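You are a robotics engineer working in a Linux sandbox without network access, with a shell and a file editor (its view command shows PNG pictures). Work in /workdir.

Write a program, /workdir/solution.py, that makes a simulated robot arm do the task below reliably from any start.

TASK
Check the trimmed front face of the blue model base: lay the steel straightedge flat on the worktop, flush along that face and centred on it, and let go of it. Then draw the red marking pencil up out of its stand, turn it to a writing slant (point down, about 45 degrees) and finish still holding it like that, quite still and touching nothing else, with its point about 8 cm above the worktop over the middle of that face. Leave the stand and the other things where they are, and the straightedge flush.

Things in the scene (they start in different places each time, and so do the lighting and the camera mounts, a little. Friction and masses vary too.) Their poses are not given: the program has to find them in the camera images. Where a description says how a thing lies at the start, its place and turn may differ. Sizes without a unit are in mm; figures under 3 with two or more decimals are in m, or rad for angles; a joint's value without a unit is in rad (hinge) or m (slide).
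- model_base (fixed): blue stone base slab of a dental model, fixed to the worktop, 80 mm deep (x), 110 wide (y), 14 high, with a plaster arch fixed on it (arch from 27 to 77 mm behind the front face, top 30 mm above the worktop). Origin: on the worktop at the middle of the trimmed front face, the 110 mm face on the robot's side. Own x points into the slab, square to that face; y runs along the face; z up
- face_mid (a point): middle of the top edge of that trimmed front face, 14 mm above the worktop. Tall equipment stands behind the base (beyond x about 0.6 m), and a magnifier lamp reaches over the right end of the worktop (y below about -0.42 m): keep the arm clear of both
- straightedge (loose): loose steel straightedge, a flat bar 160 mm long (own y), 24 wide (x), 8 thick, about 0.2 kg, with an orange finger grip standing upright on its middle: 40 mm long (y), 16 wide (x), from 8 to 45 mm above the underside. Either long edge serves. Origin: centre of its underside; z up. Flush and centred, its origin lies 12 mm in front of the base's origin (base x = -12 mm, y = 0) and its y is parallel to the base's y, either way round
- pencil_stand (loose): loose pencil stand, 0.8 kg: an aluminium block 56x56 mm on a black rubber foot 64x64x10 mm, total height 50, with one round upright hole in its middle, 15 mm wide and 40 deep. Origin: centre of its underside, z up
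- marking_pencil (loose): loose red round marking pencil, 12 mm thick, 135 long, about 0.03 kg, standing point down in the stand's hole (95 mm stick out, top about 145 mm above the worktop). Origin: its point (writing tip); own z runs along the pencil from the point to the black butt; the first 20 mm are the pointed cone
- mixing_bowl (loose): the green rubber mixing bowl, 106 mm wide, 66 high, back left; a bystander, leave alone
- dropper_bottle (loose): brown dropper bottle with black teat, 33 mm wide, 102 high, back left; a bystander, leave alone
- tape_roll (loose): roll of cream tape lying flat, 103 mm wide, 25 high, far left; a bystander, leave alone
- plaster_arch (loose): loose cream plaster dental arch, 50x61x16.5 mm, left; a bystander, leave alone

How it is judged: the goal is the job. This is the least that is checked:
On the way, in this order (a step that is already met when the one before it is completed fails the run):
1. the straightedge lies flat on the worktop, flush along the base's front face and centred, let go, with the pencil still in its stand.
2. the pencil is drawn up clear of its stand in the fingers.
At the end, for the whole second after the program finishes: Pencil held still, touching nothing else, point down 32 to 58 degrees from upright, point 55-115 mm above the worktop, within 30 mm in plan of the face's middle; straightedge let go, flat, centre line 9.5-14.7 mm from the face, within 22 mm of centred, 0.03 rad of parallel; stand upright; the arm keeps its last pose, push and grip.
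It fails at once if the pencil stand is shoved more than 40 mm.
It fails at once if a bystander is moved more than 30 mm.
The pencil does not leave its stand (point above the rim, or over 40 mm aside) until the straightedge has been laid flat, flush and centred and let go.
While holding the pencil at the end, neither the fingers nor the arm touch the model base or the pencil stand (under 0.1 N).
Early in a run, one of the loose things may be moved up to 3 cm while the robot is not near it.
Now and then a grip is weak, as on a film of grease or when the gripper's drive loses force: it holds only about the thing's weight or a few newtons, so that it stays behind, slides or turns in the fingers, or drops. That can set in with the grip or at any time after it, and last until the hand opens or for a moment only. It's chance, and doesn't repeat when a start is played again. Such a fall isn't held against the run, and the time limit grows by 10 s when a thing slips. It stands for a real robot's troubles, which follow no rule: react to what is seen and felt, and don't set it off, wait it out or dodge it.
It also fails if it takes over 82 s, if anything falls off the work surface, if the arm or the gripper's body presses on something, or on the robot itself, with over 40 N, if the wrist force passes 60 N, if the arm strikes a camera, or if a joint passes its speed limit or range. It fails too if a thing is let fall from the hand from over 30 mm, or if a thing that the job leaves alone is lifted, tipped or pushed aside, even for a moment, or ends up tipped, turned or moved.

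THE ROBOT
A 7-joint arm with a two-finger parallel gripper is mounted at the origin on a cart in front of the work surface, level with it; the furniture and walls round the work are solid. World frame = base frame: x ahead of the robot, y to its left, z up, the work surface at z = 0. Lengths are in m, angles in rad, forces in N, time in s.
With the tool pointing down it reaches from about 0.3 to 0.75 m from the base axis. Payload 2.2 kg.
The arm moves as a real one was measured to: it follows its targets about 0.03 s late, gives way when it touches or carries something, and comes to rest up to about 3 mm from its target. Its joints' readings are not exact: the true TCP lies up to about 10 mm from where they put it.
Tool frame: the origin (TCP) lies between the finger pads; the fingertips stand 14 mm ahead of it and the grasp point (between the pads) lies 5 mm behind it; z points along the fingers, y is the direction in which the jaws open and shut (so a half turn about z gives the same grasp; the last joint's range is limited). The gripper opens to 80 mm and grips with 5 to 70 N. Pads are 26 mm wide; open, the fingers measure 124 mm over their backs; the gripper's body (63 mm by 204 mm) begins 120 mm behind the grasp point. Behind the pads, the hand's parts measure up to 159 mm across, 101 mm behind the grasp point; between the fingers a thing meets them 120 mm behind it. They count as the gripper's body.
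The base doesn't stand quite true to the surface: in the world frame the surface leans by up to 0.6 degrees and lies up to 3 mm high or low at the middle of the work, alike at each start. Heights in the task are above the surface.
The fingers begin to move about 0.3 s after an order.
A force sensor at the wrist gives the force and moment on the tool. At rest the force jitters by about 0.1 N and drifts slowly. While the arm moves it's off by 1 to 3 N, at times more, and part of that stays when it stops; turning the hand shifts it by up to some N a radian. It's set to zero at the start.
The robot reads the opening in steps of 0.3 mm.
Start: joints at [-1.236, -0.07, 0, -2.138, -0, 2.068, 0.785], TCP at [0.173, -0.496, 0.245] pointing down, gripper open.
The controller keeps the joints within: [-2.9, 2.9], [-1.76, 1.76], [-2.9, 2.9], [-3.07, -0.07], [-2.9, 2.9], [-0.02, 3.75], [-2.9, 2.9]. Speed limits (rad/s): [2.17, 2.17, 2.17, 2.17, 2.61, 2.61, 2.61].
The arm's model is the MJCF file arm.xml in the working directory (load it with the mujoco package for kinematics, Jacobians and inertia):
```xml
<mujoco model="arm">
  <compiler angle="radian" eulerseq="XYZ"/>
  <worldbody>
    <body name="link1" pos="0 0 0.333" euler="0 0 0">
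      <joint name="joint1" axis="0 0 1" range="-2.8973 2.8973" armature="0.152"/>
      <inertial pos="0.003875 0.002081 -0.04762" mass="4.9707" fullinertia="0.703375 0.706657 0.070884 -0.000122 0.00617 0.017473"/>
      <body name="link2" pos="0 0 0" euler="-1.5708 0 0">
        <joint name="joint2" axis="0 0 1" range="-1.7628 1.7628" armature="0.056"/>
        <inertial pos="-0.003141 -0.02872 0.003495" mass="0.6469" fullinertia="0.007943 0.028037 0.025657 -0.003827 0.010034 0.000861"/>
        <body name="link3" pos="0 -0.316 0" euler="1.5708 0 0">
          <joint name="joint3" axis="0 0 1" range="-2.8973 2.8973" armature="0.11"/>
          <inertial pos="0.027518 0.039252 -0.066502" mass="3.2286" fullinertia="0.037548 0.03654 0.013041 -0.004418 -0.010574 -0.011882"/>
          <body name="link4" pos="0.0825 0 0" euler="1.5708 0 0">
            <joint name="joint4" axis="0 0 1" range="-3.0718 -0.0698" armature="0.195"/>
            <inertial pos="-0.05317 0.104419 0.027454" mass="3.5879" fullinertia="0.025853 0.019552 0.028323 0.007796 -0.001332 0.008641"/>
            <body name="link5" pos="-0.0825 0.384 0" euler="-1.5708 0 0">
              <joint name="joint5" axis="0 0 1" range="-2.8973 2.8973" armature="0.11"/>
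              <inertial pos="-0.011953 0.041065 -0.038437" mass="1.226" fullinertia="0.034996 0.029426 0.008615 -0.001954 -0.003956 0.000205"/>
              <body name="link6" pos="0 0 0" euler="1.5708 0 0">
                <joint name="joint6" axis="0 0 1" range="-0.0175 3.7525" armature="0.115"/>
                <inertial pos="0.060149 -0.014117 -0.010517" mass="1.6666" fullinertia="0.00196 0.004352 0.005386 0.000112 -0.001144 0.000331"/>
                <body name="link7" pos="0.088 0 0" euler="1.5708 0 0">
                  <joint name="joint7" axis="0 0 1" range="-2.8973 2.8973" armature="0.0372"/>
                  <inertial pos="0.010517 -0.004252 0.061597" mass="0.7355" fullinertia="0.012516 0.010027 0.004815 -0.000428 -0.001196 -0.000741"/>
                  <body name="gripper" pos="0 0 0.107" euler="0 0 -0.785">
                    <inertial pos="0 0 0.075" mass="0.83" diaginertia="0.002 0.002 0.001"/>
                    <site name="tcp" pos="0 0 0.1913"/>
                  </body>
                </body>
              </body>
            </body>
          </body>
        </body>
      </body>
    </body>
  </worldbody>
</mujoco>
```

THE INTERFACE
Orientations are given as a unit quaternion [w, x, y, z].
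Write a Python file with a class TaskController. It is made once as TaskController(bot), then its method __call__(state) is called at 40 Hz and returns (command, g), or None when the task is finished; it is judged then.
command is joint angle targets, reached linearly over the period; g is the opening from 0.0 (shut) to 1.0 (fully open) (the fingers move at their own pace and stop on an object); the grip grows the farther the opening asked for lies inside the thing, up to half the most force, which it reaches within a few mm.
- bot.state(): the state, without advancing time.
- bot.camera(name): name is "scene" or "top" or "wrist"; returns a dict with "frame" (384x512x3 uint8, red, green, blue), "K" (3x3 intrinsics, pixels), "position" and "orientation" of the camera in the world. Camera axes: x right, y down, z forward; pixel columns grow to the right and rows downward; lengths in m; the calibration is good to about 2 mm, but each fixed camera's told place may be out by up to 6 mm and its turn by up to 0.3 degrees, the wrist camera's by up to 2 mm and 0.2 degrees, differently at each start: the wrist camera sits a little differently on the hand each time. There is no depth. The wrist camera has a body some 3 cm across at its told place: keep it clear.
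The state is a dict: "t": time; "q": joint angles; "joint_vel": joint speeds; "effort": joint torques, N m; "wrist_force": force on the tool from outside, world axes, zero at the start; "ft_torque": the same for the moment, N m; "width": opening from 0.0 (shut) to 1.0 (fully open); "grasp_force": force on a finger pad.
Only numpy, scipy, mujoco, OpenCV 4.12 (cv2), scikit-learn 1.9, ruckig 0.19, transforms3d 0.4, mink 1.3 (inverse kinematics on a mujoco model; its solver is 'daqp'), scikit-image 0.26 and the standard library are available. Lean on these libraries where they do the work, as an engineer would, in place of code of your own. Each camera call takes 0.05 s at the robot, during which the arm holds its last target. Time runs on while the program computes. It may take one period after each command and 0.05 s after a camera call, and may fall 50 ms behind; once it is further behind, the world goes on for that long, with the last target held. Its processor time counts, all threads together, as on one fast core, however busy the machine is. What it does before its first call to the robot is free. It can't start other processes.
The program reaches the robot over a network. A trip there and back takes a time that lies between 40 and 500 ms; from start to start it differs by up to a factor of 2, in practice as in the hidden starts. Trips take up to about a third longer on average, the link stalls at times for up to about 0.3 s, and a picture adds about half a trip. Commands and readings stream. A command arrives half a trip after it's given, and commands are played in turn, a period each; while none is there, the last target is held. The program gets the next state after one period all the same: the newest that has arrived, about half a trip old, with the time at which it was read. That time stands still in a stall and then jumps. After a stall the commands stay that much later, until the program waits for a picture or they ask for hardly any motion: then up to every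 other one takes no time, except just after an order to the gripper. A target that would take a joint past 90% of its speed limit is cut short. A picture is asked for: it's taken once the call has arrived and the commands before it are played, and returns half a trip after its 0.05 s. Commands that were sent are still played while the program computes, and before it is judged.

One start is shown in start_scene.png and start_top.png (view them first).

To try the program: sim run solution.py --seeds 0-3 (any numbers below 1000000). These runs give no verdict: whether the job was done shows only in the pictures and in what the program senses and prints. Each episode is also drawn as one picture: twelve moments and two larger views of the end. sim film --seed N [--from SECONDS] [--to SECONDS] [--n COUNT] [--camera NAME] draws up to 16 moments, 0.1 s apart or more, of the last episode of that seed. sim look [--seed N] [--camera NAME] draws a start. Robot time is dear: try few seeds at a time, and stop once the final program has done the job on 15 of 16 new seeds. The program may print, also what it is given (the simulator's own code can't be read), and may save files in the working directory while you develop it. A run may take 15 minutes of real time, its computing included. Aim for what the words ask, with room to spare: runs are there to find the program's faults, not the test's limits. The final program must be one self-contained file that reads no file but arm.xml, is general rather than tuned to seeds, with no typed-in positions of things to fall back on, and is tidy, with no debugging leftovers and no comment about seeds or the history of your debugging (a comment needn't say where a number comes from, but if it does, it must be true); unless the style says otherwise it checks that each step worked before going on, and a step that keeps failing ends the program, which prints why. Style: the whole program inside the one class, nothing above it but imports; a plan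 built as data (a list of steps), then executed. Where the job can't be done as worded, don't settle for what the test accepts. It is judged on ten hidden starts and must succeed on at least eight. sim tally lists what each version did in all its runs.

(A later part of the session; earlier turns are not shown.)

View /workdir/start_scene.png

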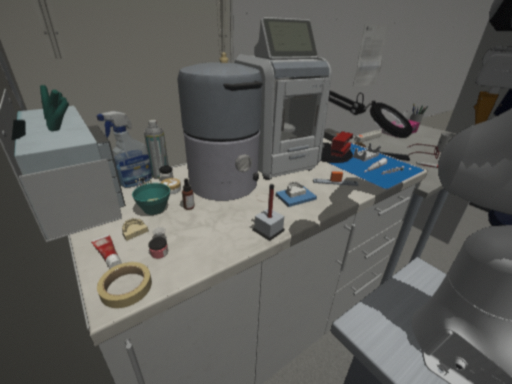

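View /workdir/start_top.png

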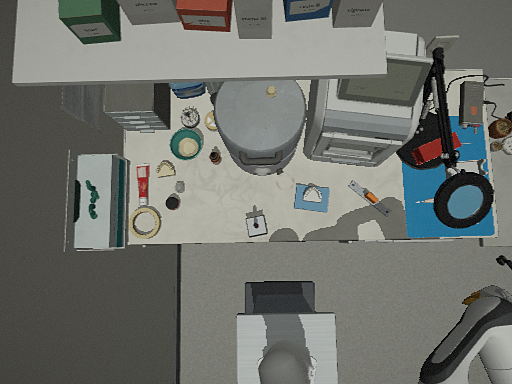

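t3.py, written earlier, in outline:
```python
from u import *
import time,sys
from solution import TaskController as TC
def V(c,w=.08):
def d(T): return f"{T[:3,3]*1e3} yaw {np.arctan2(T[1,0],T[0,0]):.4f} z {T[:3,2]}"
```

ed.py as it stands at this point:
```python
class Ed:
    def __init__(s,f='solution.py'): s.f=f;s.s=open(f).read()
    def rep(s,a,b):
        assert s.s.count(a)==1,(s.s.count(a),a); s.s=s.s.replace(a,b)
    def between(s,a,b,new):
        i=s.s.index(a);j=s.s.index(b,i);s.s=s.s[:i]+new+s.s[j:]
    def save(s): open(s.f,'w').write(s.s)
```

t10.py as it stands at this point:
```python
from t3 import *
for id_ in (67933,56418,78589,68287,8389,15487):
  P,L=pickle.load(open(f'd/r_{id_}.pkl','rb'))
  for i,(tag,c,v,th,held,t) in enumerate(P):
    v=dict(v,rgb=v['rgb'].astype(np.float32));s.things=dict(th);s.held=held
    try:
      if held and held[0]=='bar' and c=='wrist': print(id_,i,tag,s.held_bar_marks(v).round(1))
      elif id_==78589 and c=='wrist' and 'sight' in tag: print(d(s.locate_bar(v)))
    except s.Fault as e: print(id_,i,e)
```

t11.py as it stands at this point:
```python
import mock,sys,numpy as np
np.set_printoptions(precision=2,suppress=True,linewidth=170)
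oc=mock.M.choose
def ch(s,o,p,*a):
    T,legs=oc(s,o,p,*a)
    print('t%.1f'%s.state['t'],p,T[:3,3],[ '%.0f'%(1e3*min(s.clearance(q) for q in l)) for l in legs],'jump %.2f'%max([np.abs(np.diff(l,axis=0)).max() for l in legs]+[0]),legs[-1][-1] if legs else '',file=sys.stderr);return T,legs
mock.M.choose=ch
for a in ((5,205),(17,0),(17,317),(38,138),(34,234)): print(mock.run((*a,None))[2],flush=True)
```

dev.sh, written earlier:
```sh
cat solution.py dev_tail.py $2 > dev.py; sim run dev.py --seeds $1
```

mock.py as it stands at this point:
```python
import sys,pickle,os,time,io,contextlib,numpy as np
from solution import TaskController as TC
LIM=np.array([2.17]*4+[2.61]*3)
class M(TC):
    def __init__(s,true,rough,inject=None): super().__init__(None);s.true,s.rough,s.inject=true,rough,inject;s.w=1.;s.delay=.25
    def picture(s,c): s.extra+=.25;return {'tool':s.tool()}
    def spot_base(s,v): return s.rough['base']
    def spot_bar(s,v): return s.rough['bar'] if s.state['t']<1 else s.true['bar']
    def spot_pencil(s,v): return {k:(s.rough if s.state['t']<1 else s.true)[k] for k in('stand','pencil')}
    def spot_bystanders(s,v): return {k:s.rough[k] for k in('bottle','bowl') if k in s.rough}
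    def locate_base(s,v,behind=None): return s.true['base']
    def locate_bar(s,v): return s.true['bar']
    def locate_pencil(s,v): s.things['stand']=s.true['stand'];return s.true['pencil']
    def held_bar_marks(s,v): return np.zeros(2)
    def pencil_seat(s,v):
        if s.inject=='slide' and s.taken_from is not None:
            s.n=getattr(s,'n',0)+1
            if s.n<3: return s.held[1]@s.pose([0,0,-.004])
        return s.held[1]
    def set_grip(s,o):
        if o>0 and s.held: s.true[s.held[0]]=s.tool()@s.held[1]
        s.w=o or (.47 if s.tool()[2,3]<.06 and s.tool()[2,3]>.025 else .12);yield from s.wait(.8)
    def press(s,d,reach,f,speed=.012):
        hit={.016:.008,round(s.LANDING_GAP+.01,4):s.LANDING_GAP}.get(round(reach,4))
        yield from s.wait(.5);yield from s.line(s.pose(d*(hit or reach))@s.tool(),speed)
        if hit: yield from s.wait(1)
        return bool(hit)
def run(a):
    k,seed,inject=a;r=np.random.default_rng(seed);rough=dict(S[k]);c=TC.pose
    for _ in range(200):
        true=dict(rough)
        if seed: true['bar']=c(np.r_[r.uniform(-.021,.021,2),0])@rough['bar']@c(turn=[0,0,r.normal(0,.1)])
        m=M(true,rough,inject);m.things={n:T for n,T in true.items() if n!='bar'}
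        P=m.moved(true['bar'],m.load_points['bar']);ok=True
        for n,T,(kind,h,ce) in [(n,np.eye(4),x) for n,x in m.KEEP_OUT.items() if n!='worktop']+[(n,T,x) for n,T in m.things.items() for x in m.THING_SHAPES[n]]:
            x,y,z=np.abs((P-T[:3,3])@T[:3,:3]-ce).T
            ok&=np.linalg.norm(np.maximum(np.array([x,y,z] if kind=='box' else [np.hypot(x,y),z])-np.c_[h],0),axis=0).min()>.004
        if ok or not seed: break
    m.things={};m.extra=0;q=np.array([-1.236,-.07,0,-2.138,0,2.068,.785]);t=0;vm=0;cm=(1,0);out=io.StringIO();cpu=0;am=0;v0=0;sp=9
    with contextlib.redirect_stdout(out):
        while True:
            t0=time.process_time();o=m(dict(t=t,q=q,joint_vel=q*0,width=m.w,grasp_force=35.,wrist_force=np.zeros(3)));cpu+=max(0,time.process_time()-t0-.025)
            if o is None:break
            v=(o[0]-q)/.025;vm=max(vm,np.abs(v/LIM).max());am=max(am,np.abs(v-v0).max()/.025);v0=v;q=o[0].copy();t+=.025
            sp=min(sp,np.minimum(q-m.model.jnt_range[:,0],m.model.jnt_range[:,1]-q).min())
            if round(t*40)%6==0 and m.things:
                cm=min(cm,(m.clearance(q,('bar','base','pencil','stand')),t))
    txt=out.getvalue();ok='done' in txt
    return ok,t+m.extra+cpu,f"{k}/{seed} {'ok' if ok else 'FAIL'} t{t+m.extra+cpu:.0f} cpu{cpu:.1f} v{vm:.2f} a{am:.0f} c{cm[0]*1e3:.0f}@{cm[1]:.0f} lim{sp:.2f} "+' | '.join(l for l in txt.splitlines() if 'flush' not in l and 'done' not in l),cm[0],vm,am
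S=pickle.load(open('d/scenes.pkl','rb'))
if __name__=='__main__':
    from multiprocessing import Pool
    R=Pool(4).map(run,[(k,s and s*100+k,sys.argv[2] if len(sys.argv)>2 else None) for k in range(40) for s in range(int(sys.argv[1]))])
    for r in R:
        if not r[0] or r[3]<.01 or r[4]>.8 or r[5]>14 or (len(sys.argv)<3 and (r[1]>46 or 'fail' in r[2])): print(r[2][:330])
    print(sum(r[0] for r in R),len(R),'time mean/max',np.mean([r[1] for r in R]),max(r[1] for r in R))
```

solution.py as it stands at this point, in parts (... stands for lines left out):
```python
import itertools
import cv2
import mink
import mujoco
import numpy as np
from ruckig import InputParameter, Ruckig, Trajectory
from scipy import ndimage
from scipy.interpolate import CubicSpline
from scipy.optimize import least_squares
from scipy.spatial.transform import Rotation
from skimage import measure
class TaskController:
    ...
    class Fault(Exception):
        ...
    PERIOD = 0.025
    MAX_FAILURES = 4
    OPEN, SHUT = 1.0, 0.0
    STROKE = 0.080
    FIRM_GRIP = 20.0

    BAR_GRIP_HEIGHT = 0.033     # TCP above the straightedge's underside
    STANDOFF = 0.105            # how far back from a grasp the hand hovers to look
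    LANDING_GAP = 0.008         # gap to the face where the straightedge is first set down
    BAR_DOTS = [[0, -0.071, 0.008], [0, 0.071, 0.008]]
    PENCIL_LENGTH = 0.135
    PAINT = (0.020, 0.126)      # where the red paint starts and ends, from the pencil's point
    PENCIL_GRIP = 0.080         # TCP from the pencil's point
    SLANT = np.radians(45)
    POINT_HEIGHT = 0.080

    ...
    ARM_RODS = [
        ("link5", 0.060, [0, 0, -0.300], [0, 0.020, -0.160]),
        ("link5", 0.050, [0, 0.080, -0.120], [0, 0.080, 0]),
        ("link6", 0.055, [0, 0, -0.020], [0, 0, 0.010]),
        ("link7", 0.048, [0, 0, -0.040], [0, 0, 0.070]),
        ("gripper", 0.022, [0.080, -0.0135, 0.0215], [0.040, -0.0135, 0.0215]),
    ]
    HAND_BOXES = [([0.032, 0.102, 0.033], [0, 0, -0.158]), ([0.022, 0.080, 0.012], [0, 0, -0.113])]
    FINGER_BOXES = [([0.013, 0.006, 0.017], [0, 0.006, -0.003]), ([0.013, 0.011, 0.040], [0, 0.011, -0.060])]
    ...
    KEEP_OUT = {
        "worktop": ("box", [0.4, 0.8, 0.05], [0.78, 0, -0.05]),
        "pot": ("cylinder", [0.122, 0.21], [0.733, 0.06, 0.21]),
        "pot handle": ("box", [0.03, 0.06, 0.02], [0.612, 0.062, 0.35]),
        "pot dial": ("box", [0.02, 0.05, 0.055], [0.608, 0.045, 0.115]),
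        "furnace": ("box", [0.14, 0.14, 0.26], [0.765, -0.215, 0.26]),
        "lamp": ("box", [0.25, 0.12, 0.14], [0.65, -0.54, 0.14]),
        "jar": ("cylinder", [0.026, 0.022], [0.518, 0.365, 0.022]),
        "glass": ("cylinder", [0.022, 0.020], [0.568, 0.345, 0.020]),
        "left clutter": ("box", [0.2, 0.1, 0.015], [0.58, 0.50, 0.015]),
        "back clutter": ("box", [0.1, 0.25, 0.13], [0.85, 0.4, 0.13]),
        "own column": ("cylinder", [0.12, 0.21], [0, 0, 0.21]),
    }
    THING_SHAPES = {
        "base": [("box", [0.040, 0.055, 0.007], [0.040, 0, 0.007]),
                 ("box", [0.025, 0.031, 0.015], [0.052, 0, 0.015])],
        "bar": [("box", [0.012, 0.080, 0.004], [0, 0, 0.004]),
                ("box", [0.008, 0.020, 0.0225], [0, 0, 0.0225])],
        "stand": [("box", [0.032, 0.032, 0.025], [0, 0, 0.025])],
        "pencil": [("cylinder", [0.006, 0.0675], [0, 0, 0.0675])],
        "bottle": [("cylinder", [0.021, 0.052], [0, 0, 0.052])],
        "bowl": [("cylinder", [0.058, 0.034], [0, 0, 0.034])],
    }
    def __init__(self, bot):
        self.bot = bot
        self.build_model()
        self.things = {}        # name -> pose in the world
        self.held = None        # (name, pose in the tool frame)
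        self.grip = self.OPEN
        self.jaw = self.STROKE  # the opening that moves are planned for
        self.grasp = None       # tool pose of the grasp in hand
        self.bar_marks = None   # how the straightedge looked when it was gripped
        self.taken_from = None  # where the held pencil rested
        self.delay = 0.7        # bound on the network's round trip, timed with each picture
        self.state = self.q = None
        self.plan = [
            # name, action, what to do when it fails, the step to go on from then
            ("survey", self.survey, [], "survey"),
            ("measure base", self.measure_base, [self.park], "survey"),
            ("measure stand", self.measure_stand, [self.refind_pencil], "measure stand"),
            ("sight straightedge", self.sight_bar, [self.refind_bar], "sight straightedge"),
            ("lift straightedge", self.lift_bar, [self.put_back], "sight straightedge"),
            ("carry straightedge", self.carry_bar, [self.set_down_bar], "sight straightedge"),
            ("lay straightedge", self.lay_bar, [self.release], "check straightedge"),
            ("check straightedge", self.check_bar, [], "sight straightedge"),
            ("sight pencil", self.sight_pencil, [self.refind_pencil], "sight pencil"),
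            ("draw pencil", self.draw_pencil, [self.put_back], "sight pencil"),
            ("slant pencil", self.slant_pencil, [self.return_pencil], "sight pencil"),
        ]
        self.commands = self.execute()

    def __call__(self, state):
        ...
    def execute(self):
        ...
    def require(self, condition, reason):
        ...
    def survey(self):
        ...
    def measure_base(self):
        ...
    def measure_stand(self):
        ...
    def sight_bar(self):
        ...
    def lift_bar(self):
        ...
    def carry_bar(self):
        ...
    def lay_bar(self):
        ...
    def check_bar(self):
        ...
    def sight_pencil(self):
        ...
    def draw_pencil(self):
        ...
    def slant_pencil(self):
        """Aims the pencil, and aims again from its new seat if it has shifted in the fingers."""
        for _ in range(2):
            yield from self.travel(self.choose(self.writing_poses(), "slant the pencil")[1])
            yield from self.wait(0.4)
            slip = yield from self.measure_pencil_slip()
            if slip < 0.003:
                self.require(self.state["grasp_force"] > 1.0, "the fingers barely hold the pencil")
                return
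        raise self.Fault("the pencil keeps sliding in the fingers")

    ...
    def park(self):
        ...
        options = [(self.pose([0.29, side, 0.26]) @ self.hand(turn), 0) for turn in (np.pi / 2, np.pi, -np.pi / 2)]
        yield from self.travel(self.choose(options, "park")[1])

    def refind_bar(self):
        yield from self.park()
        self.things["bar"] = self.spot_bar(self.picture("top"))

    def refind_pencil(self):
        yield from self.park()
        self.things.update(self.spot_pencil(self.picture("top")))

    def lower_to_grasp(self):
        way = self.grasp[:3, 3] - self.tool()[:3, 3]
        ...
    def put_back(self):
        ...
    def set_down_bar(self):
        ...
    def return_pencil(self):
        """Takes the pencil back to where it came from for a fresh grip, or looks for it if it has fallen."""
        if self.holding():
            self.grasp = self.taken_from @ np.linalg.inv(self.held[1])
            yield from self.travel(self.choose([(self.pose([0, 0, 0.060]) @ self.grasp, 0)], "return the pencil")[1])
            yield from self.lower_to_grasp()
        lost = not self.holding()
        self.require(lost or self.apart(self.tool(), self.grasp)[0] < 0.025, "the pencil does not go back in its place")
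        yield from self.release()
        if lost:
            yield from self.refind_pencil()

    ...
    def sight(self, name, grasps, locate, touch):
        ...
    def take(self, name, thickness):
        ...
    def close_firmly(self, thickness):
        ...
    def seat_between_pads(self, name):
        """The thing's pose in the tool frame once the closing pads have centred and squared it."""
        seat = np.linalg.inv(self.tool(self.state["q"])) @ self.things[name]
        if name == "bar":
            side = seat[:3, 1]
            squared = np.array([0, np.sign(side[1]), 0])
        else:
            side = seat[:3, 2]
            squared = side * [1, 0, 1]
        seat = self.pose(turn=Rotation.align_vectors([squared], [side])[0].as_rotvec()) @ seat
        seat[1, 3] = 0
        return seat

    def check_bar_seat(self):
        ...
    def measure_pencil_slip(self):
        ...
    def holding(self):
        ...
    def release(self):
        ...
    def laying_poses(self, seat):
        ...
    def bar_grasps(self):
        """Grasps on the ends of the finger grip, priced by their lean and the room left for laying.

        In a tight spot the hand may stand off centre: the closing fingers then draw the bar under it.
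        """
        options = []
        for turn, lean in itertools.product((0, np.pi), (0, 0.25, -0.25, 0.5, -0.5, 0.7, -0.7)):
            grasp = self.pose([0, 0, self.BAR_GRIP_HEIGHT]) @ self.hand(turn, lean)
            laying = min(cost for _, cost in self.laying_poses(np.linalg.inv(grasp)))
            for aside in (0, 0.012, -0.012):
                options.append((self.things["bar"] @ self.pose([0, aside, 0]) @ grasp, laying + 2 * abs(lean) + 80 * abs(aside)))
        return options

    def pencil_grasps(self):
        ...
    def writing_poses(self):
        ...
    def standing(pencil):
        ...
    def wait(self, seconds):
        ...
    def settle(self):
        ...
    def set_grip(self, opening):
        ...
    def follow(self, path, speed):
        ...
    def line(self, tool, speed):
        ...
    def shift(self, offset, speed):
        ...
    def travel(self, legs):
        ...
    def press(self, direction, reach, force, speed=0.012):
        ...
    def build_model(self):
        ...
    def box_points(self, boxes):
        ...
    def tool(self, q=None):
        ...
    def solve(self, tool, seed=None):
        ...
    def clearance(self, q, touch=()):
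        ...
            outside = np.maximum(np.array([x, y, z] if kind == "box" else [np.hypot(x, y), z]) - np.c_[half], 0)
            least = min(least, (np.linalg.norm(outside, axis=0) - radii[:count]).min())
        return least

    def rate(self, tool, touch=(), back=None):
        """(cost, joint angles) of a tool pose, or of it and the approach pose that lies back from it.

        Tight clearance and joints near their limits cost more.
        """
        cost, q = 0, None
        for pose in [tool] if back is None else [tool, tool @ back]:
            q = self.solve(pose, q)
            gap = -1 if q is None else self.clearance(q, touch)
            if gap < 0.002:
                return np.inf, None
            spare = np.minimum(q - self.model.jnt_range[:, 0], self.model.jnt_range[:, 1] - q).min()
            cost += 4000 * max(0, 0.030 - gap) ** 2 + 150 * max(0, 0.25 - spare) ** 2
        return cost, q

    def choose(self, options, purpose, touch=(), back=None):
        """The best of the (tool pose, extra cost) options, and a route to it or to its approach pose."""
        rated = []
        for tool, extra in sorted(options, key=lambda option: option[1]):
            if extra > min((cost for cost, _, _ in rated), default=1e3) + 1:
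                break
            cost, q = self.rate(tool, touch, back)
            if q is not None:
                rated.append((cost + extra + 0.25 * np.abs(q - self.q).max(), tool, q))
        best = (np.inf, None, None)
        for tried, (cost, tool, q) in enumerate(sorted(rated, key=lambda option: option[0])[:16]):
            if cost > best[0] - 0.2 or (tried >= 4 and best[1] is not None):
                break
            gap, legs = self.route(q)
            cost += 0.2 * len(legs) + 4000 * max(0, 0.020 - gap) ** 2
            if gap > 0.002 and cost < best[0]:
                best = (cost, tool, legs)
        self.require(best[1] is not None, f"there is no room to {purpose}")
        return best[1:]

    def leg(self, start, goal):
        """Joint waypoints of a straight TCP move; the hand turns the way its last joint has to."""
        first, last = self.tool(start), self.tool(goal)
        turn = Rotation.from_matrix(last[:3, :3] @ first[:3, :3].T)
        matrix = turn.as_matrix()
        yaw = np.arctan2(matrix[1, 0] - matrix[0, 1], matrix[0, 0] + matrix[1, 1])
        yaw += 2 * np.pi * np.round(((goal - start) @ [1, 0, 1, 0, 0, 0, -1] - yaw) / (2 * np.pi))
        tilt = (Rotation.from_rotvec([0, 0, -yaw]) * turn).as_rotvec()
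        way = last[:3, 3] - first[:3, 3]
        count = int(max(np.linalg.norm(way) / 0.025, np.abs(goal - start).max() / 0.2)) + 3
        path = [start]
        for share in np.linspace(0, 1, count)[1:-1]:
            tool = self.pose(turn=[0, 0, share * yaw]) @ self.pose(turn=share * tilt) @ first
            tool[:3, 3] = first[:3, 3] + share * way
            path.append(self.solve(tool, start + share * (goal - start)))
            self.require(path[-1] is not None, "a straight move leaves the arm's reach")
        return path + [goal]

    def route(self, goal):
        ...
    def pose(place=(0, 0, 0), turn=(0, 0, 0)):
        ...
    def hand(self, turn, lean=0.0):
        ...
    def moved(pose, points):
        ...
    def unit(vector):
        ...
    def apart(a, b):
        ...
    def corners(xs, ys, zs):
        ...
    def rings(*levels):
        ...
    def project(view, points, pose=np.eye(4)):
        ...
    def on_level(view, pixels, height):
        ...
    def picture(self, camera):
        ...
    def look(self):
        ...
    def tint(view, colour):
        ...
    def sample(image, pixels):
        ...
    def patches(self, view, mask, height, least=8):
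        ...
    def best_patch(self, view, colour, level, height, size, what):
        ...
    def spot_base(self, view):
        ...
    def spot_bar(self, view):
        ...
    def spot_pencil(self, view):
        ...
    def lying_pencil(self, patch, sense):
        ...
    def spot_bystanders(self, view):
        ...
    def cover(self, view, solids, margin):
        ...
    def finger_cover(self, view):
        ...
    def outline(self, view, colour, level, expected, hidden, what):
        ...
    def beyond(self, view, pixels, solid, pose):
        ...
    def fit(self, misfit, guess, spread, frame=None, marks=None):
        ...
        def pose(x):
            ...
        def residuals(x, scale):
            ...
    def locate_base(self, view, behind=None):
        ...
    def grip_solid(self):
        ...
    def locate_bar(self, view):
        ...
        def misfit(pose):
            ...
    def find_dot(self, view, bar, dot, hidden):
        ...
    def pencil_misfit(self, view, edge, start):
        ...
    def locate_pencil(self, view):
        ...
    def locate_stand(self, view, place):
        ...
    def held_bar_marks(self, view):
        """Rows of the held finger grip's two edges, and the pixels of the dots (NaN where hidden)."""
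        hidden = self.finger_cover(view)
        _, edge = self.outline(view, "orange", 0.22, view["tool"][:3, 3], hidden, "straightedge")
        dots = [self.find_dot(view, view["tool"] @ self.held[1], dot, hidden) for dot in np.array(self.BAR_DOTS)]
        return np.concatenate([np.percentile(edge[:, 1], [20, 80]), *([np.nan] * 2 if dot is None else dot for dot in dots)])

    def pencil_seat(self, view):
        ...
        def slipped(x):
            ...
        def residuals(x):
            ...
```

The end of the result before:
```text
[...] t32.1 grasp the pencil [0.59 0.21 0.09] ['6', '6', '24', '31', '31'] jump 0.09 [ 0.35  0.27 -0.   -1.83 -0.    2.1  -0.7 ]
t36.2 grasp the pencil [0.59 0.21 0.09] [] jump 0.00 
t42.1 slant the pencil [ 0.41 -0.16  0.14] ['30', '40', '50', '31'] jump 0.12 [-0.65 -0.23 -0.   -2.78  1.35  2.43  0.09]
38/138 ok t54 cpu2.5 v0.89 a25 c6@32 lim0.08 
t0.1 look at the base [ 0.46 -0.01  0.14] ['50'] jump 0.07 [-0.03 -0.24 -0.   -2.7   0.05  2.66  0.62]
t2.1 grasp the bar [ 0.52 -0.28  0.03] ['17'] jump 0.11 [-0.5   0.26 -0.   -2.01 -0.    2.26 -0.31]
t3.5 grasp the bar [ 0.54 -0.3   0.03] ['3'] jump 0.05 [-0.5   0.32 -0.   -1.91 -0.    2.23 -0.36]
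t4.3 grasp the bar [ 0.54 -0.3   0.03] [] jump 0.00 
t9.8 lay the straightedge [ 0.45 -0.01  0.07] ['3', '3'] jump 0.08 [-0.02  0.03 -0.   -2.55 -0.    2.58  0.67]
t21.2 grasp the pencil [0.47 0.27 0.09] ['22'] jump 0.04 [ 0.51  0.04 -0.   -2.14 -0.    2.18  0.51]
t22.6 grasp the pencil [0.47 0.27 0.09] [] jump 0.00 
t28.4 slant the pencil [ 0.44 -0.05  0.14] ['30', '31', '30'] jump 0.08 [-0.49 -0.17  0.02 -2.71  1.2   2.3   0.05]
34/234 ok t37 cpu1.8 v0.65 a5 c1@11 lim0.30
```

```bash
cd /workdir; python - <<'E'
from t3 import *
import mujoco
for q in ([0.01,0.12,0.12,-2.75,0.59,3.39,0.44],[-0.1,-0.19,0.05,-2.79,-0.19,3.,1.06],[-0.59,0.31,0.85,-2.81,0.82,3.67,0.26],[-1.73,0.35,1.12,-2.69,-0.11,3.47,0.34],[-0.15,0.01,0.,-2.7,0.09,2.95,0.64],[-0.15,-0.16,-0.,-2.62,0.03,2.66,0.68],[0,0,0,-2.2,0,2.2,0],[0.41,-0.05,-0.09,-2.57,-1.1,2.18,1.33],[-0.56,0.03,-0.01,-2.43,-0.08,2.7,0.98],[0,.2,0,-2.4,0,2.85,0],[0,.3,0,-2.4,0,3.14,0]):
    s.ik.update(np.array(q));J=s.ik.get_frame_jacobian('tcp','site');print(q,np.linalg.svd(J*np.c_[[1,1,1,.3,.3,.3]],compute_uv=False)[-1].round(3))
E
```

```text
[0.01, 0.12, 0.12, -2.75, 0.59, 3.39, 0.44] 0.019
[-0.1, -0.19, 0.05, -2.79, -0.19, 3.0, 1.06] 0.045
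[-0.59, 0.31, 0.85, -2.81, 0.82, 3.67, 0.26] 0.05
[-1.73, 0.35, 1.12, -2.69, -0.11, 3.47, 0.34] 0.058
[-0.15, 0.01, 0.0, -2.7, 0.09, 2.95, 0.64] 0.044
[-0.15, -0.16, -0.0, -2.62, 0.03, 2.66, 0.68] 0.093
[0, 0, 0, -2.2, 0, 2.2, 0] 0.128
[0.41, -0.05, -0.09, -2.57, -1.1, 2.18, 1.33] 0.132
[-0.56, 0.03, -0.01, -2.43, -0.08, 2.7, 0.98] 0.082
[0, 0.2, 0, -2.4, 0, 2.85, 0] 0.066
[0, 0.3, 0, -2.4, 0, 3.14, 0] 0.043
```

```bash
cd /workdir; python - <<'E'
from ed import Ed
e=Ed()
e.between('            cost += 4000 * max(0, 0.030','        return cost, q','''            jacobian = self.ik.get_frame_jacobian("tcp", "site") * np.c_[[1, 1, 1, 0.3, 0.3, 0.3]]
            agility = np.linalg.svd(jacobian, compute_uv=False)[-1]
            cost += max(0, 0.03 / gap - 1) + 150 * max(0, 0.25 - spare) ** 2 + 1.5 * max(0, 0.07 / agility - 1) + q[2] ** 2
''')
e.rep('Tight clearance and joints near their limits cost more.','Tight clearance, joints near their limits, near-singular postures and a swung-out elbow cost more.')
e.rep('''            cost += 0.2 * len(legs) + 4000 * max(0, 0.020 - gap) ** 2
''','''            cost += 0.2 * len(legs) + max(0, 0.02 / max(gap, 0.001) - 1)
''')
e.rep('''        return path + [goal]
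''','''        path.append(goal)
        self.require(np.abs(np.diff(path, axis=0)).max() < 0.3, "a straight move passes a singular posture")
        return path
''')
e.rep('for aside in (0, 0.012, -0.012):\n                options','for aside in (0, 0.013, -0.013):\n                options')
e.rep('''        _, edge = self.outline(view, "orange", 0.22, view["tool"][:3, 3], hidden, "straightedge")
        dots = [self.find_dot(view, view["tool"] @ self.held[1], dot, hidden) for dot in np.array(self.BAR_DOTS)]
        return np.concatenate([np.percentile(edge[:, 1], [20, 80]),''','''        bar = view["tool"] @ self.held[1]
        elsewhere = ~self.cover(view, [(self.grip_solid(), bar)], 15)
        _, edge = self.outline(view, "orange", 0.22, view["tool"][:3, 3], hidden | elsewhere, "straightedge")
        dots = [self.find_dot(view, bar, dot, hidden) for dot in np.array(self.BAR_DOTS)]
        return np.concatenate([np.percentile(edge[:, 1], [15]),''')
e.rep("Rows of the held finger grip's two edges, and","The row of the held finger grip's upper edge, and")
e.rep('self.sight_bar, [self.refind_bar]','self.sight_bar, [self.refind_bar, self.pull_bar_clear]')
e.rep('''    def refind_pencil''','''    def pull_bar_clear(self):
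        """If the straightedge points at equipment too close for the hand, pulls it back by the grip's sides."""
        back, touch = self.pose([0, 0, -self.STANDOFF]), ("bar", "base")
        if min(self.rate(tool, touch, back)[0] for tool, _ in self.bar_grasps()) < 5:
            return

        def side_grasps():
            return [(self.things["bar"] @ self.pose([0, 0, self.BAR_GRIP_HEIGHT]) @ self.hand(turn), 0) for turn in (np.pi / 2, -np.pi / 2)]

        self.jaw = 0.040
        yield from self.sight("bar", side_grasps, self.locate_bar, touch)
        yield from self.take("bar", 0.016)
        along = self.things["bar"][:3, 1] * [1, 1, 0]
        yield from self.press(-np.sign(along[0]) * along, 0.035, 5.0, speed=0.025)
        yield from self.release()

    def refind_pencil''')
e.rep('''            side = seat[:3, 1]
''','''            side = seat[:3, np.abs(seat[1, :2]).argmax()]
''')
e.save()
e=Ed('mock.py')
e.rep("s.w=o or (.47 if","s.w=o or ((.47 if s.jaw>.05 else .17) if")
e.save()
E
python t10.py | head -24 | tail -18; OMP_NUM_THREADS=1 OPENBLAS_NUM_THREADS=1 python mock.py 6;OMP_NUM_THREADS=1 OPENBLAS_NUM_THREADS=1 python mock.py 1 slide
```

```text
56418 8 lift straightedge [219.4 156.  230.2 392.5 229.8]
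56418 10 lift straightedge [219.4 155.9 230.1 392.6 230. ]
56418 11 carry straightedge [219.5 155.8 230.3 392.5 230.1]
56418 13 lift straightedge [219.3 155.5 230.1 392.3 229.9]
     share 1.00     share 1.00[519.4069 178.1718  -1.8799] yaw 1.1115 z [0.0035 0.0031 1.    ]
     share 1.00     share 1.00[516.4128 181.8126  -2.3505] yaw 1.1094 z [ 0.0054 -0.0002  1.    ]
78589 5 lift straightedge [228.4 157.8 240.5 393.7 240.2]
     share 1.00     share 1.00[516.2576 179.811   -1.314 ] yaw 1.1098 z [0.0045 0.004  1.    ]
78589 7 lift straightedge [220.7 393.8 231.3 157.1 231.7]
     share 1.00     share 1.00[516.7382 179.0239  -1.4207] yaw 1.1108 z [0.0053 0.0047 1.    ]
78589 9 lift straightedge [221.5 394.  231.7 157.  232.3]
     share 1.00     share 1.00[516.9239 178.0865  -1.8155] yaw 1.1104 z [0.0063 0.0053 1.    ]
78589 11 lift straightedge [221.5 394.3 231.6 156.9 232.7]
68287 5 lift straightedge [232.2   nan   nan 155.1 251.2]
68287 6 carry straightedge [232.2   nan   nan 154.7 251.2]
8389 4 lift straightedge [219.9 386.6 230.1 154.5 230.7]
8389 5 carry straightedge [220.2 385.7 230.4 154.4 230.6]
8389 8 lift straightedge [219.9 386.5 230.5 154.5 230.6]
0/0 ok t40 cpu0.9 v0.69 a5 c8@27 lim0.38 
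0/200 ok t41 cpu0.9 v0.69 a5 c8@28 lim0.38 
0/300 ok t41 cpu0.9 v0.69 a5 c8@27 lim0.38 
0/400 ok t41 cpu0.9 v0.69 a5 c8@27 lim0.39 
0/500 ok t41 cpu0.9 v0.69 a5 c10@27 lim0.39 
5/205 ok t35 cpu0.4 v0.69 a5 c10@8 lim0.40 
6/0 ok t34 cpu0.5 v0.69 a6 c7@22 lim0.26 
6/106 ok t34 cpu0.5 v0.69 a6 c7@22 lim0.26 
6/206 ok t34 cpu0.5 v0.69 a6 c7@22 lim0.26 
9/209 ok t36 cpu1.1 v0.69 a11 c9@21 lim0.35 
9/309 ok t37 cpu1.1 v0.69 a11 c9@21 lim0.35 
9/409 ok t36 cpu1.1 v0.69 a11 c9@21 lim0.35 
9/509 ok t36 cpu1.2 v0.69 a11 c9@21 lim0.35 
10/110 FAIL t9 cpu0.8 v0.69 a6 c46@5 lim0.41 5.8 s: 'sight straightedge' failed: there is no room to grasp the bar | 7.1 s: 'sight straightedge' failed: there is no room to grasp the bar | 7.1 s: 'sight straightedge' failed: there is no room to grasp the bar | 7.1 s: 'sight straightedge' failed: there is no room to grasp the bar
10/210 ok t40 cpu0.8 v0.69 a5 c9@12 lim0.36 
12/112 ok t41 cpu0.9 v0.69 a6 c7@11 lim0.34 
12/512 ok t41 cpu0.8 v0.69 a6 c5@12 lim0.33 
17/0 ok t37 cpu1.3 v0.69 a6 c3@4 lim0.34 
17/117 ok t41 cpu1.1 v0.69 a7 c3@3 lim0.06 
17/217 ok t39 cpu1.3 v0.69 a6 c3@3 lim0.33 
17/317 FAIL t6 cpu0.4 v0.69 a6 c3@3 lim0.39 3.3 s: 'sight straightedge' failed: there is no room to grasp the bar | Giving up at 'sight straightedge': there is no room to grasp the bar
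17/417 ok t48 cpu1.7 v0.69 a7 c3@3 lim0.06 
17/517 ok t47 cpu1.7 v0.69 a6 c3@3 lim0.06 
22/122 ok t35 cpu1.0 v0.69 a7 c2@8 lim0.33 
22/422 ok t36 cpu1.1 v0.69 a7 c10@8 lim0.33 
27/127 ok t44 cpu0.9 v0.70 a5 c9@12 lim0.44 
27/327 ok t44 cpu0.9 v0.70 a5 c10@6 lim0.44 
27/527 ok t44 cpu0.9 v0.70 a5 c6@11 lim0.44 
34/134 FAIL t6 cpu0.2 v0.65 a5 c17@3 lim0.30 3.5 s: 'sight straightedge' failed: there is no room to grasp the bar | Giving up at 'sight straightedge': there is no room to grasp the bar
34/234 ok t36 cpu0.9 v0.65 a5 c1@11 lim0.30 
36/236 ok t36 cpu0.5 v0.69 a5 c9@7 lim0.39 
36/336 FAIL t7 cpu0.7 v0.54 a5 c40@2 lim0.39 3.2 s: 'sight straightedge' failed: there is no room to grasp the bar | 4.3 s: 'sight straightedge' failed: there is no room to grasp the bar | 4.3 s: 'sight straightedge' failed: there is no room to grasp the bar | 4.3 s: 'sight straightedge' failed: there is no room to grasp the bar
38/0 ok t47 cpu1.2 v0.69 a5 c6@28 lim0.06 
38/138 ok t48 cpu1.2 v0.69 a5 c6@28 lim0.06 
38/238 ok t52 cpu1.3 v0.69 a7 c31@16 lim0.06 
38/338 ok t48 cpu1.4 v0.69 a5 c6@28 lim0.06 
38/438 ok t53 cpu1.4 v0.69 a6 c13@16 lim0.06 
38/538 ok t48 cpu1.2 v0.69 a5 c6@28 lim0.06 
236 240 time mean/max 37.16713123742413 52.55853455799831
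0/0 ok t60 cpu1.1 v0.69 a5 c8@27 lim0.38 38.2 s: 'slant pencil' failed: the pencil keeps sliding in the fingers
1/0 FAIL t41 cpu0.7 v0.69 a6 c27@33 lim0.16 37.5 s: 'slant pencil' failed: the pencil keeps sliding in the fingers | Giving up at 'slant pencil': there is no room to return the pencil
6/0 ok t52 cpu0.8 v0.69 a6 c7@22 lim0.26 32.0 s: 'slant pencil' failed: the pencil keeps sliding in the fingers
17/0 ok t59 cpu2.1 v0.69 a6 c3@4 lim0.34 34.5 s: 'slant pencil' failed: the pencil keeps sliding in the fingers
38/0 ok t73 cpu1.7 v0.69 a5 c6@28 lim0.06 44.7 s: 'slant pencil' failed: the pencil keeps sliding in the fingers
39 40 time mean/max 56.81604921774813 73.14203676499831
```

```bash
cd /workdir; cat > t11.py <<'E'
import mock,sys,numpy as np
np.set_printoptions(precision=3,suppress=True,linewidth=170)
oc=mock.M.choose
def why(s,q,touch):
    K,T=s.KEEP_OUT,s.things;r={}
    for n in K: s.KEEP_OUT={n:K[n]};s.things={};r[n]=s.clearance(q,touch)
    for n in T: s.KEEP_OUT={};s.things={n:T[n]};r[n]=s.clearance(q,touch)
    s.KEEP_OUT,s.things=K,T
    return {n:round(v*1e3) for n,v in r.items() if v<.015}
def ch(s,o,p,touch=(),back=None):
    try: T,legs=oc(s,o,p,touch,back);bad=legs and min(s.clearance(q) for l in legs for q in l)<.009
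    except s.Fault: T=None;bad=True
    if bad and len(seen)<2:
        seen.append(1)
        print(p,'chosen',None if T is None else (T[:3,3],T[:3,2],why(s,min((q for l in legs for q in l),key=s.clearance),())),s.things['bar'][:2,3],s.things['bar'][:2,1],file=sys.stderr)
        for t,e in sorted(o,key=lambda o:o[1])[:7]:
            q=s.solve(t);q2=None if q is None or back is None else s.solve(t@back,q)
            print('   ',t[:3,3],t[:3,2],'%.1f %.1f'%(e,s.rate(t,touch,back)[0]),q is not None and why(s,q,touch),q2 is not None and why(s,q2,touch),file=sys.stderr)
    if T is None: raise s.Fault('no room')
    return T,legs
mock.M.choose=ch
for a in ((17,0,None),(10,110,None),(34,134,None),(36,336,None),(0,0,None),(1,0,'slide')): seen=[];print(mock.run(a)[2][:60],flush=True)
E
python t11.py 2>&1
```

```text
grasp the bar chosen (array([ 0.529, -0.291,  0.033]), array([ 0.237,  0.072, -0.969]), {'lamp': 3}) [ 0.532 -0.304] [-0.292  0.956]
    [ 0.532 -0.304  0.033] [ 0. -0. -1.] 0.0 inf {'furnace': -2, 'lamp': 9} {'furnace': -2, 'lamp': 9}
    [ 0.532 -0.304  0.033] [-0.  0. -1.] 0.0 15.7 {'lamp': 9} {'lamp': 9}
    [ 0.529 -0.291  0.033] [ 0. -0. -1.] 1.0 inf {'furnace': 2} {'furnace': 2}
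    [ 0.536 -0.316  0.033] [ 0. -0. -1.] 1.0 inf {'furnace': -6, 'lamp': 0} {'furnace': -6, 'lamp': 0}
    [ 0.529 -0.291  0.033] [-0.  0. -1.] 1.0 11.2 {} {}
    [ 0.536 -0.316  0.033] [-0.  0. -1.] 1.0 inf {'lamp': 0} {'lamp': 0}
    [ 0.532 -0.304  0.033] [-0.237 -0.072 -0.969] 2.3 inf {'furnace': -36} {'furnace': -48}
lay the straightedge chosen (array([ 0.475, -0.072,  0.068]), array([ 0.247, -0.02 , -0.969]), {'lamp': 8}) [ 0.532 -0.304] [-0.292  0.956]
    [ 0.475 -0.072  0.068] [ 0.247 -0.02  -0.969] 1.8 0.9 {} False
    [ 0.475 -0.072  0.068] [-0.247  0.02  -0.969] inf 0.6 {} False
17/0 ok t38 cpu2.4 v0.69 a6 c3@4 lim0.34 
grasp the bar chosen None [0.565 0.171] [-0.235  0.972]
    [0.565 0.171 0.033] [-0.  0. -1.] 0.0 inf {'pot': 0, 'pot handle': 4, 'pot dial': 0} {'pot': 0, 'pot handle': 1}
    [0.565 0.171 0.033] [ 0. -0. -1.] 0.0 inf {'pot': 0, 'pot handle': 4, 'pot dial': 0} {'pot': 0, 'pot handle': 1}
    [0.565 0.171 0.033] [ 0.24   0.058 -0.969] 0.5 inf {'pot dial': 0} {}
    [0.565 0.171 0.033] [-0.24  -0.058 -0.969] 0.5 inf {'pot': -13, 'pot handle': -14, 'pot dial': 0} {'pot': -18, 'pot handle': 2}
    [0.565 0.171 0.033] [ 0.24   0.058 -0.969] 0.7 inf {'pot dial': 0} {}
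    [0.565 0.171 0.033] [-0.24  -0.058 -0.969] 0.7 inf {'pot': -13, 'pot handle': -14, 'pot dial': 0} {'pot': -18, 'pot handle': 2}
    [0.562 0.183 0.033] [ 0. -0. -1.] 1.0 inf {'pot': 0, 'pot dial': 0} {'pot': 0, 'pot handle': 1}
grasp the bar chosen None [0.565 0.171] [-0.235  0.972]
    [0.565 0.171 0.033] [-0.  0. -1.] 0.0 inf {'pot': 0, 'pot handle': 4, 'pot dial': 0} {'pot': 0, 'pot handle': 1}
    [0.565 0.171 0.033] [ 0. -0. -1.] 0.0 inf {'pot': 0, 'pot handle': 4, 'pot dial': 0} {'pot': 0, 'pot handle': 1}
    [0.565 0.171 0.033] [ 0.24   0.058 -0.969] 0.5 inf {'pot dial': 0} {}
    [0.565 0.171 0.033] [-0.24  -0.058 -0.969] 0.5 inf {'pot': -13, 'pot handle': -14, 'pot dial': 0} {'pot': -18, 'pot handle': 2}
    [0.565 0.171 0.033] [ 0.24   0.058 -0.969] 0.7 inf {'pot dial': 0} {}
    [0.565 0.171 0.033] [-0.24  -0.058 -0.969] 0.7 inf {'pot': -13, 'pot handle': -14, 'pot dial': 0} {'pot': -18, 'pot handle': 2}
    [0.562 0.183 0.033] [ 0. -0. -1.] 1.0 inf {'pot': 0, 'pot dial': 0} {'pot': 0, 'pot handle': 1}
10/110 FAIL t10 cpu1.4 v0.69 a6 c46@5 lim0.41 5.8 s: 'sight 
grasp the bar chosen None [ 0.551 -0.294] [-0.599  0.801]
    [ 0.551 -0.294  0.033] [ 0. -0. -1.] 0.0 inf {'furnace': -4} {'furnace': -4}
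    [ 0.551 -0.294  0.033] [-0.  0. -1.] 0.0 inf {'furnace': 0} {'furnace': 0}
    [ 0.543 -0.283  0.033] [ 0. -0. -1.] 1.0 inf {'furnace': 0} {'furnace': 0}
    [ 0.559 -0.304  0.033] [ 0. -0. -1.] 1.0 inf {'furnace': -12, 'lamp': 15} {'furnace': -12, 'lamp': 15}
    [ 0.543 -0.283  0.033] [-0.  0. -1.] 1.0 inf {'furnace': 0} {'furnace': 0}
    [ 0.559 -0.304  0.033] [-0.  0. -1.] 1.0 inf {'furnace': 0, 'lamp': 15} {'furnace': 0, 'lamp': 15}
    [ 0.551 -0.294  0.033] [ 0.198  0.148 -0.969] 3.3 inf {'lamp': 0} {'lamp': 0}
grasp the bar chosen None [ 0.551 -0.294] [-0.599  0.801]
    [ 0.551 -0.294  0.033] [ 0.  0. -1.] 0.0 inf {'furnace': 0} {'furnace': 0}
    [ 0.551 -0.294  0.033] [-0. -0. -1.] 0.0 inf {'furnace': -6} {'furnace': -6}
34/134 FAIL t6 cpu0.3 v0.65 a5 c17@3 lim0.30 3.5 s: 'sight s
grasp the bar chosen None [0.536 0.149] [-0.593  0.805]
    [0.536 0.149 0.033] [ 0. -0. -1.] 0.0 inf {'pot': 0, 'pot handle': 5, 'pot dial': 0} {'pot': 0, 'pot handle': 1, 'pot dial': 13}
    [0.536 0.149 0.033] [-0.  0. -1.] 0.0 inf {'pot': 0, 'pot handle': 5, 'pot dial': 0} {'pot': 0, 'pot handle': 1, 'pot dial': 13}
    [0.536 0.149 0.033] [-0.199 -0.147 -0.969] 0.5 inf {'pot': 0, 'pot dial': 0} {'pot': 0, 'pot handle': 2}
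    [0.536 0.149 0.033] [-0.199 -0.147 -0.969] 0.5 inf {'pot': 0, 'pot dial': 0} {'pot': 0, 'pot handle': 2}
    [0.536 0.149 0.033] [ 0.199  0.147 -0.969] 0.5 inf {'pot': 15, 'pot dial': 0} {}
    [0.536 0.149 0.033] [ 0.199  0.147 -0.969] 0.5 inf {'pot': 15, 'pot dial': 0} {}
    [0.528 0.16  0.033] [ 0. -0. -1.] 1.0 inf {'pot': 2, 'pot dial': 0} {'pot': 2, 'pot handle': 1}
grasp the bar chosen None [0.536 0.149] [-0.593  0.805]
    [0.536 0.149 0.033] [ 0. -0. -1.] 0.0 inf {'pot': 0, 'pot handle': 5, 'pot dial': 0} {'pot': 0, 'pot handle': 1, 'pot dial': 13}
    [0.536 0.149 0.033] [-0.  0. -1.] 0.0 inf {'pot': 0, 'pot handle': 5, 'pot dial': 0} {'pot': 0, 'pot handle': 1, 'pot dial': 13}
    [0.536 0.149 0.033] [-0.199 -0.147 -0.969] 0.5 inf {'pot': 0, 'pot dial': 0} {'pot': 0, 'pot handle': 2}
    [0.536 0.149 0.033] [-0.199 -0.147 -0.969] 0.5 inf {'pot': 0, 'pot dial': 0} {'pot': 0, 'pot handle': 2}
    [0.536 0.149 0.033] [ 0.199  0.147 -0.969] 0.5 inf {'pot': 15, 'pot dial': 0} {}
    [0.536 0.149 0.033] [ 0.199  0.147 -0.969] 0.5 inf {'pot': 15, 'pot dial': 0} {}
    [0.528 0.16  0.033] [ 0. -0. -1.] 1.0 inf {'pot': 2, 'pot dial': 0} {'pot': 2, 'pot handle': 1}
36/336 FAIL t7 cpu0.8 v0.54 a5 c40@2 lim0.39 3.2 s: 'sight s
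grasp the pencil chosen (array([ 0.54, -0.3 ,  0.09]), array([ 0.214, -0.124, -0.969]), {'pot handle': 7}) [ 0.449 -0.007] [-0.316 -0.949]
    [ 0.54 -0.3   0.09] [ 0. -0. -1.] 0.0 inf {'furnace': -17} {'furnace': -17}
    [ 0.54 -0.3   0.09] [ 0. -0. -1.] 0.0 inf {'furnace': -11, 'lamp': 13} {'furnace': -11}
    [ 0.54 -0.3   0.09] [ 0. -0. -1.] 0.0 inf {'furnace': 0} {'furnace': 0}
    [ 0.54 -0.3   0.09] [ 0. -0. -1.] 0.0 inf {'furnace': 0} {'furnace': 0}
    [ 0.54 -0.3   0.09] [ 0. -0. -1.] 0.0 inf {'furnace': 0} {'furnace': 0}
    [ 0.54 -0.3   0.09] [ 0. -0. -1.] 0.0 inf {'furnace': 0} {'furnace': 0}
    [ 0.54 -0.3   0.09] [ 0. -0. -1.] 0.0 inf {'furnace': 0} {'furnace': 0}
0/0 ok t41 cpu1.7 v0.69 a5 c8@27 lim0.38 
return the pencil chosen None [ 0.426 -0.039] [-0.292  0.956]
    [ 0.555 -0.267  0.158] [ 0.239 -0.064 -0.969] 0.0 0.5 {} False
1/0 FAIL t42 cpu1.8 v0.69 a6 c27@33 lim0.16 37.5 s: 'slant p
```

```bash
cd /workdir; python - <<'E'
from ed import Ed
e=Ed()
e.rep('150 * max(0, 0.25 - spare) ** 2','60 * max(0, 0.25 - spare) ** 2')
e.between('    def pull_bar_clear','    def refind_pencil','''    def pull_bar_clear(self):
        """If the straightedge is too near the equipment for a grasp that can lay it, drags it out first."""
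        back, touch = self.pose([0, 0, -self.STANDOFF]), ("bar", "base")
        if min(self.rate(tool, touch, back)[0] + cost for tool, cost in self.bar_grasps()) < 20:
            return

        def any_grasps():
            return [(self.things["bar"] @ self.pose([0, 0, self.BAR_GRIP_HEIGHT]) @ self.hand(turn, lean), abs(lean))
                    for turn in np.arange(4) * np.pi / 2 for lean in self.LEANS]

        yield from self.sight("bar", any_grasps, self.locate_bar, touch)
        by_ends = abs(self.grasp[:3, 1] @ self.things["bar"][:3, 1]) > 0.7
        yield from self.take("bar", 0.040 if by_ends else 0.016)

        def room(way):
            q = self.solve(self.pose(0.04 * way) @ self.tool(), self.q)
            return -1 if q is None else self.clearance(q)

        ways = [np.array([-np.cos(turn), np.sin(turn), 0]) for turn in (0, 0.5, -0.5, 1, -1)]
        yield from self.press(max(ways, key=room), 0.04, 5.0, speed=0.025)
        yield from self.release()

''')
e.rep('(0, 0.25, -0.25, 0.5, -0.5, 0.7, -0.7))','self.LEANS)')
e.rep('    BAR_DOTS =','    LEANS = (0, 0.25, -0.25, 0.5, -0.5, 0.7, -0.7)  # of the hand on the straightedge\n    BAR_DOTS =')
e.rep('''        for _ in range(2):
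            yield from self.travel(self.choose(self.writing_poses(), "slant the pencil")[1])
''','''        self.trail = []
        for _ in range(2):
            _, legs = self.choose(self.writing_poses(), "slant the pencil")
            self.trail += legs
            yield from self.travel(legs)
''')
e.rep('''            yield from self.travel(self.choose([(self.pose([0, 0, 0.060]) @ self.grasp, 0)], "return the pencil")[1])
''','''            yield from self.travel([path[::-1] for path in self.trail[::-1]])
        if self.holding():
            yield from self.line(self.pose([0, 0, 0.055]) @ self.grasp, 0.08)
''')
e.rep('''        self.delay = 0.7 ''','''        self.trail = []         # the way the pencil has come since
        self.delay = 0.7 ''')
e.save()
e=Ed('mock.py')
e.rep("(.47 if s.jaw>.05 else .17)","(.47 if abs(s.tool()[:3,1]@s.things['bar'][:3,1])>.7 else .17)")
e.rep("r[3]<.01","r[3]<.006")
e.rep("r[1]>46","r[1]>52")
e.save()
E
OMP_NUM_THREADS=1 OPENBLAS_NUM_THREADS=1 python mock.py 6;OMP_NUM_THREADS=1 OPENBLAS_NUM_THREADS=1 python mock.py 1 slide
```

```text
10/110 ok t57 cpu1.2 v0.70 a6 c18@40 lim0.18 5.8 s: 'sight straightedge' failed: there is no room to grasp the bar
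12/512 ok t41 cpu0.8 v0.69 a6 c5@12 lim0.33 
17/0 ok t37 cpu1.4 v0.69 a6 c3@4 lim0.34 
17/117 ok t41 cpu1.1 v0.69 a7 c3@3 lim0.06 
17/217 ok t40 cpu1.4 v0.69 a6 c3@3 lim0.33 
17/317 ok t45 cpu1.8 v0.69 a6 c3@3 lim0.06 3.3 s: 'sight straightedge' failed: there is no room to grasp the bar
17/417 ok t48 cpu1.7 v0.69 a7 c3@3 lim0.06 
17/517 ok t47 cpu1.7 v0.69 a6 c3@3 lim0.06 
22/122 ok t35 cpu1.0 v0.69 a7 c2@8 lim0.33 
27/527 ok t44 cpu0.9 v0.70 a5 c6@11 lim0.44 
34/134 ok t53 cpu1.1 v0.65 a5 c12@10 lim0.30 3.5 s: 'sight straightedge' failed: there is no room to grasp the bar
34/234 ok t36 cpu0.9 v0.65 a5 c1@11 lim0.30 
36/336 ok t50 cpu0.7 v0.69 a5 c18@11 lim0.31 3.2 s: 'sight straightedge' failed: there is no room to grasp the bar
38/0 ok t47 cpu1.2 v0.69 a7 c6@28 lim0.06 
38/138 ok t48 cpu1.2 v0.69 a5 c6@28 lim0.06 
38/238 ok t46 cpu1.2 v0.69 a5 c5@15 lim0.06 
38/338 ok t49 cpu1.3 v0.69 a5 c6@29 lim0.06 
38/438 ok t46 cpu1.2 v0.69 a5 c6@27 lim0.06 
38/538 ok t48 cpu1.3 v0.69 a5 c6@28 lim0.06 
240 240 time mean/max 38.00571426143661 57.08945272399808
17/0 ok t60 cpu2.0 v0.69 a6 c3@4 lim0.34 34.5 s: 'slant pencil' failed: the pencil keeps sliding in the fingers
38/0 ok t75 cpu1.7 v0.69 a7 c6@28 lim0.06 44.7 s: 'slant pencil' failed: the pencil keeps sliding in the fingers
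40 40 time mean/max 58.85845083514803 74.51470580899864
```

```bash
cd /workdir; sed -i 's/np.abs(goal - start).max() \/ 0.2))/np.abs(goal - start).max() \/ 0.14))/' solution.py; python -c "
import mock
for a in ((17,0,None),(38,0,None),(22,122,None)):print(mock.run(a)[2])"; sh dev.sh 12; sh dev.sh 27; sh dev.sh 32; sh dev.sh 38
```

```text
17/0 ok t38 cpu2.3 v0.69 a6 c3@4 lim0.34 
38/0 ok t48 cpu2.5 v0.69 a7 c6@28 lim0.06 
22/122 ok t35 cpu1.5 v0.69 a7 c2@8 lim0.33 
seed 12: ran (42.68 s, 1.59 s of it while the program computed)
  peaks (forces smoothed over 0.04 s; joint_speed as a share of its limit): {'wrist_N': 8.97, 'joint_speed': 0.76}
  printed:
      marks [213.2 153.4 222.4 391.8 221.8] F 35.0
      marks [213.2 153.5 222.2 391.6 222. ] F 35.0
      marks [213.4 153.7 222.7 392.  222.3] F 35.0
      press [-0. -0. -1.] True 8.5 F [-1.3  0.7  4. ]
      press [ 1.  -0.2 -0. ] True 9.2 F [-3.2  0.8  2.1]
    26.3 s: straightedge flush: gap 0.9 mm, off centre 0.4 mm, skew -0.002 rad
      slip pencil 3.6 [22.  0. 76.] [24.  0. 73.] w 9.2 F 35.0
      slip pencil 0.0 [24.  0. 73.] [24.  0. 73.] w 9.2 F 35.0
    40.8 s: done
    id 67933 susur@0.0 mebas@0.2 mesta@2.5 sistr@2.5 listr@7.8 castr@12.8 lastr@18.3 chstr@25.8 sipen@26.3 drpen@31.7 slpen@37.3
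    final [ 0.0219  1.1239 78.4592] 44.72223819248956 q [ 0.42 -0.   -0.1  -2.52 -1.    2.09 -1.22]
seed 12 drawn, picture: /workdir/pics/film_14_12.png
1 run
seed 27: ran (49.16 s, 1.92 s of it while the program computed)
  peaks (forces smoothed over 0.04 s; joint_speed as a share of its limit): {'wrist_N': 10.38, 'joint_speed': 0.76}
  printed:
      marks [227.7 158.4 239.8 393.2 239.5] F 35.0
      marks [227.7 158.2 240.1 393.1 239.5] F 35.0
      marks [228.3 157.9 240.2 392.5 240.1] F 35.0
      press [-0. -0. -1.] True 9.1 F [-0.8  0.5  2.4]
      press [ 1.  -0.1 -0. ] True 9.8 F [-3.   1.8  3.3]
    32.8 s: straightedge flush: gap 0.2 mm, off centre -1.4 mm, skew -0.000 rad
    37.5 s: 'sight pencil' failed: the pencil is not in the wrist camera's view
    40.9 s: 'sight pencil' failed: the pencil is not in the wrist camera's view
    44.1 s: 'sight pencil' failed: the pencil is not in the wrist camera's view
    47.3 s: 'sight pencil' failed: the pencil is not in the wrist camera's view
    Giving up at 'sight pencil': it keeps failing
    id 78589 susur@0.0 mebas@0.2 mesta@2.4 sistr@2.4 listr@13.4 castr@18.4 lastr@24.9 chstr@32.3 sipen@32.8 sipen@39.1 sipen@42.2 sipen@45.5
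seed 27 drawn, picture: /workdir/pics/film_15_27.png
1 run
seed 32: ran (51.3 s, 1.58 s of it while the program computed)
  peaks (forces smoothed over 0.04 s; joint_speed as a share of its limit): {'wrist_N': 11.76, 'joint_speed': 0.7}
  printed:
      marks [230.7   nan   nan 155.3 250. ] F 35.0
      marks [230.7   nan   nan 155.5 250. ] F 35.0
    16.2 s: 'carry straightedge' failed: there is no room to lay the straightedge
      press [ 0.  0. -1.] True 20.4 F [-0.3 -0.  -2.2]
      marks [227.8 390.4 239.8 155.6 239.5] F 35.0
      marks [227.8 390.3 239.8 155.9 239.3] F 35.0
      marks [227.6 390.3 239.9 155.4 239.1] F 35.0
      press [-0. -0. -1.] True 9.8 F [-0.6 -0.4  2.8]
      press [ 1.  -0.1 -0. ] True 9.6 F [-3.1 -0.2  4.6]
    37.3 s: straightedge flush: gap 0.2 mm, off centre -11.4 mm, skew 0.002 rad
    43.5 s: the grip is only 1.2 N, gripping afresh
      slip pencil 5.7 [-2.  0. 79.] [-0.  0. 74.] w 7.8 F 35.0
      slip pencil 0.0 [-0.  0. 74.] [-0.  0. 74.] w 7.8 F 35.0
    49.6 s: done
    id 68287 susur@0.0 mebas@0.2 mesta@2.7 sistr@5.1 listr@11.4 castr@16.2 sistr@20.5 listr@22.5 castr@27.3 lastr@29.6 chstr@36.9 sipen@37.3 drpen@39.7 slpen@46.9
    final [-0.588   0.3985 78.6764] 44.84478084760055 q [ 0.55 -0.12 -0.05 -2.66 -1.16  2.27  1.54]
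seed 32 drawn, picture: /workdir/pics/film_16_32.png
1 run
seed 38: ran (15.42 s, 1.27 s of it while the program computed)
  peaks (forces smoothed over 0.04 s; joint_speed as a share of its limit): {'wrist_N': 4.48, 'joint_speed': 0.71}
  printed:
    8.2 s: 'sight straightedge' failed: there is no room to grasp the bar
    11.9 s: 'sight straightedge' failed: there is no room to grasp the bar
    Giving up at 'sight straightedge': there is no room to grasp the bar
    id 97950 susur@0.0 mebas@0.2 mesta@2.4 sistr@2.4 sistr@9.9
seed 38 drawn, picture: /workdir/pics/film_17_38.png
1 run
```

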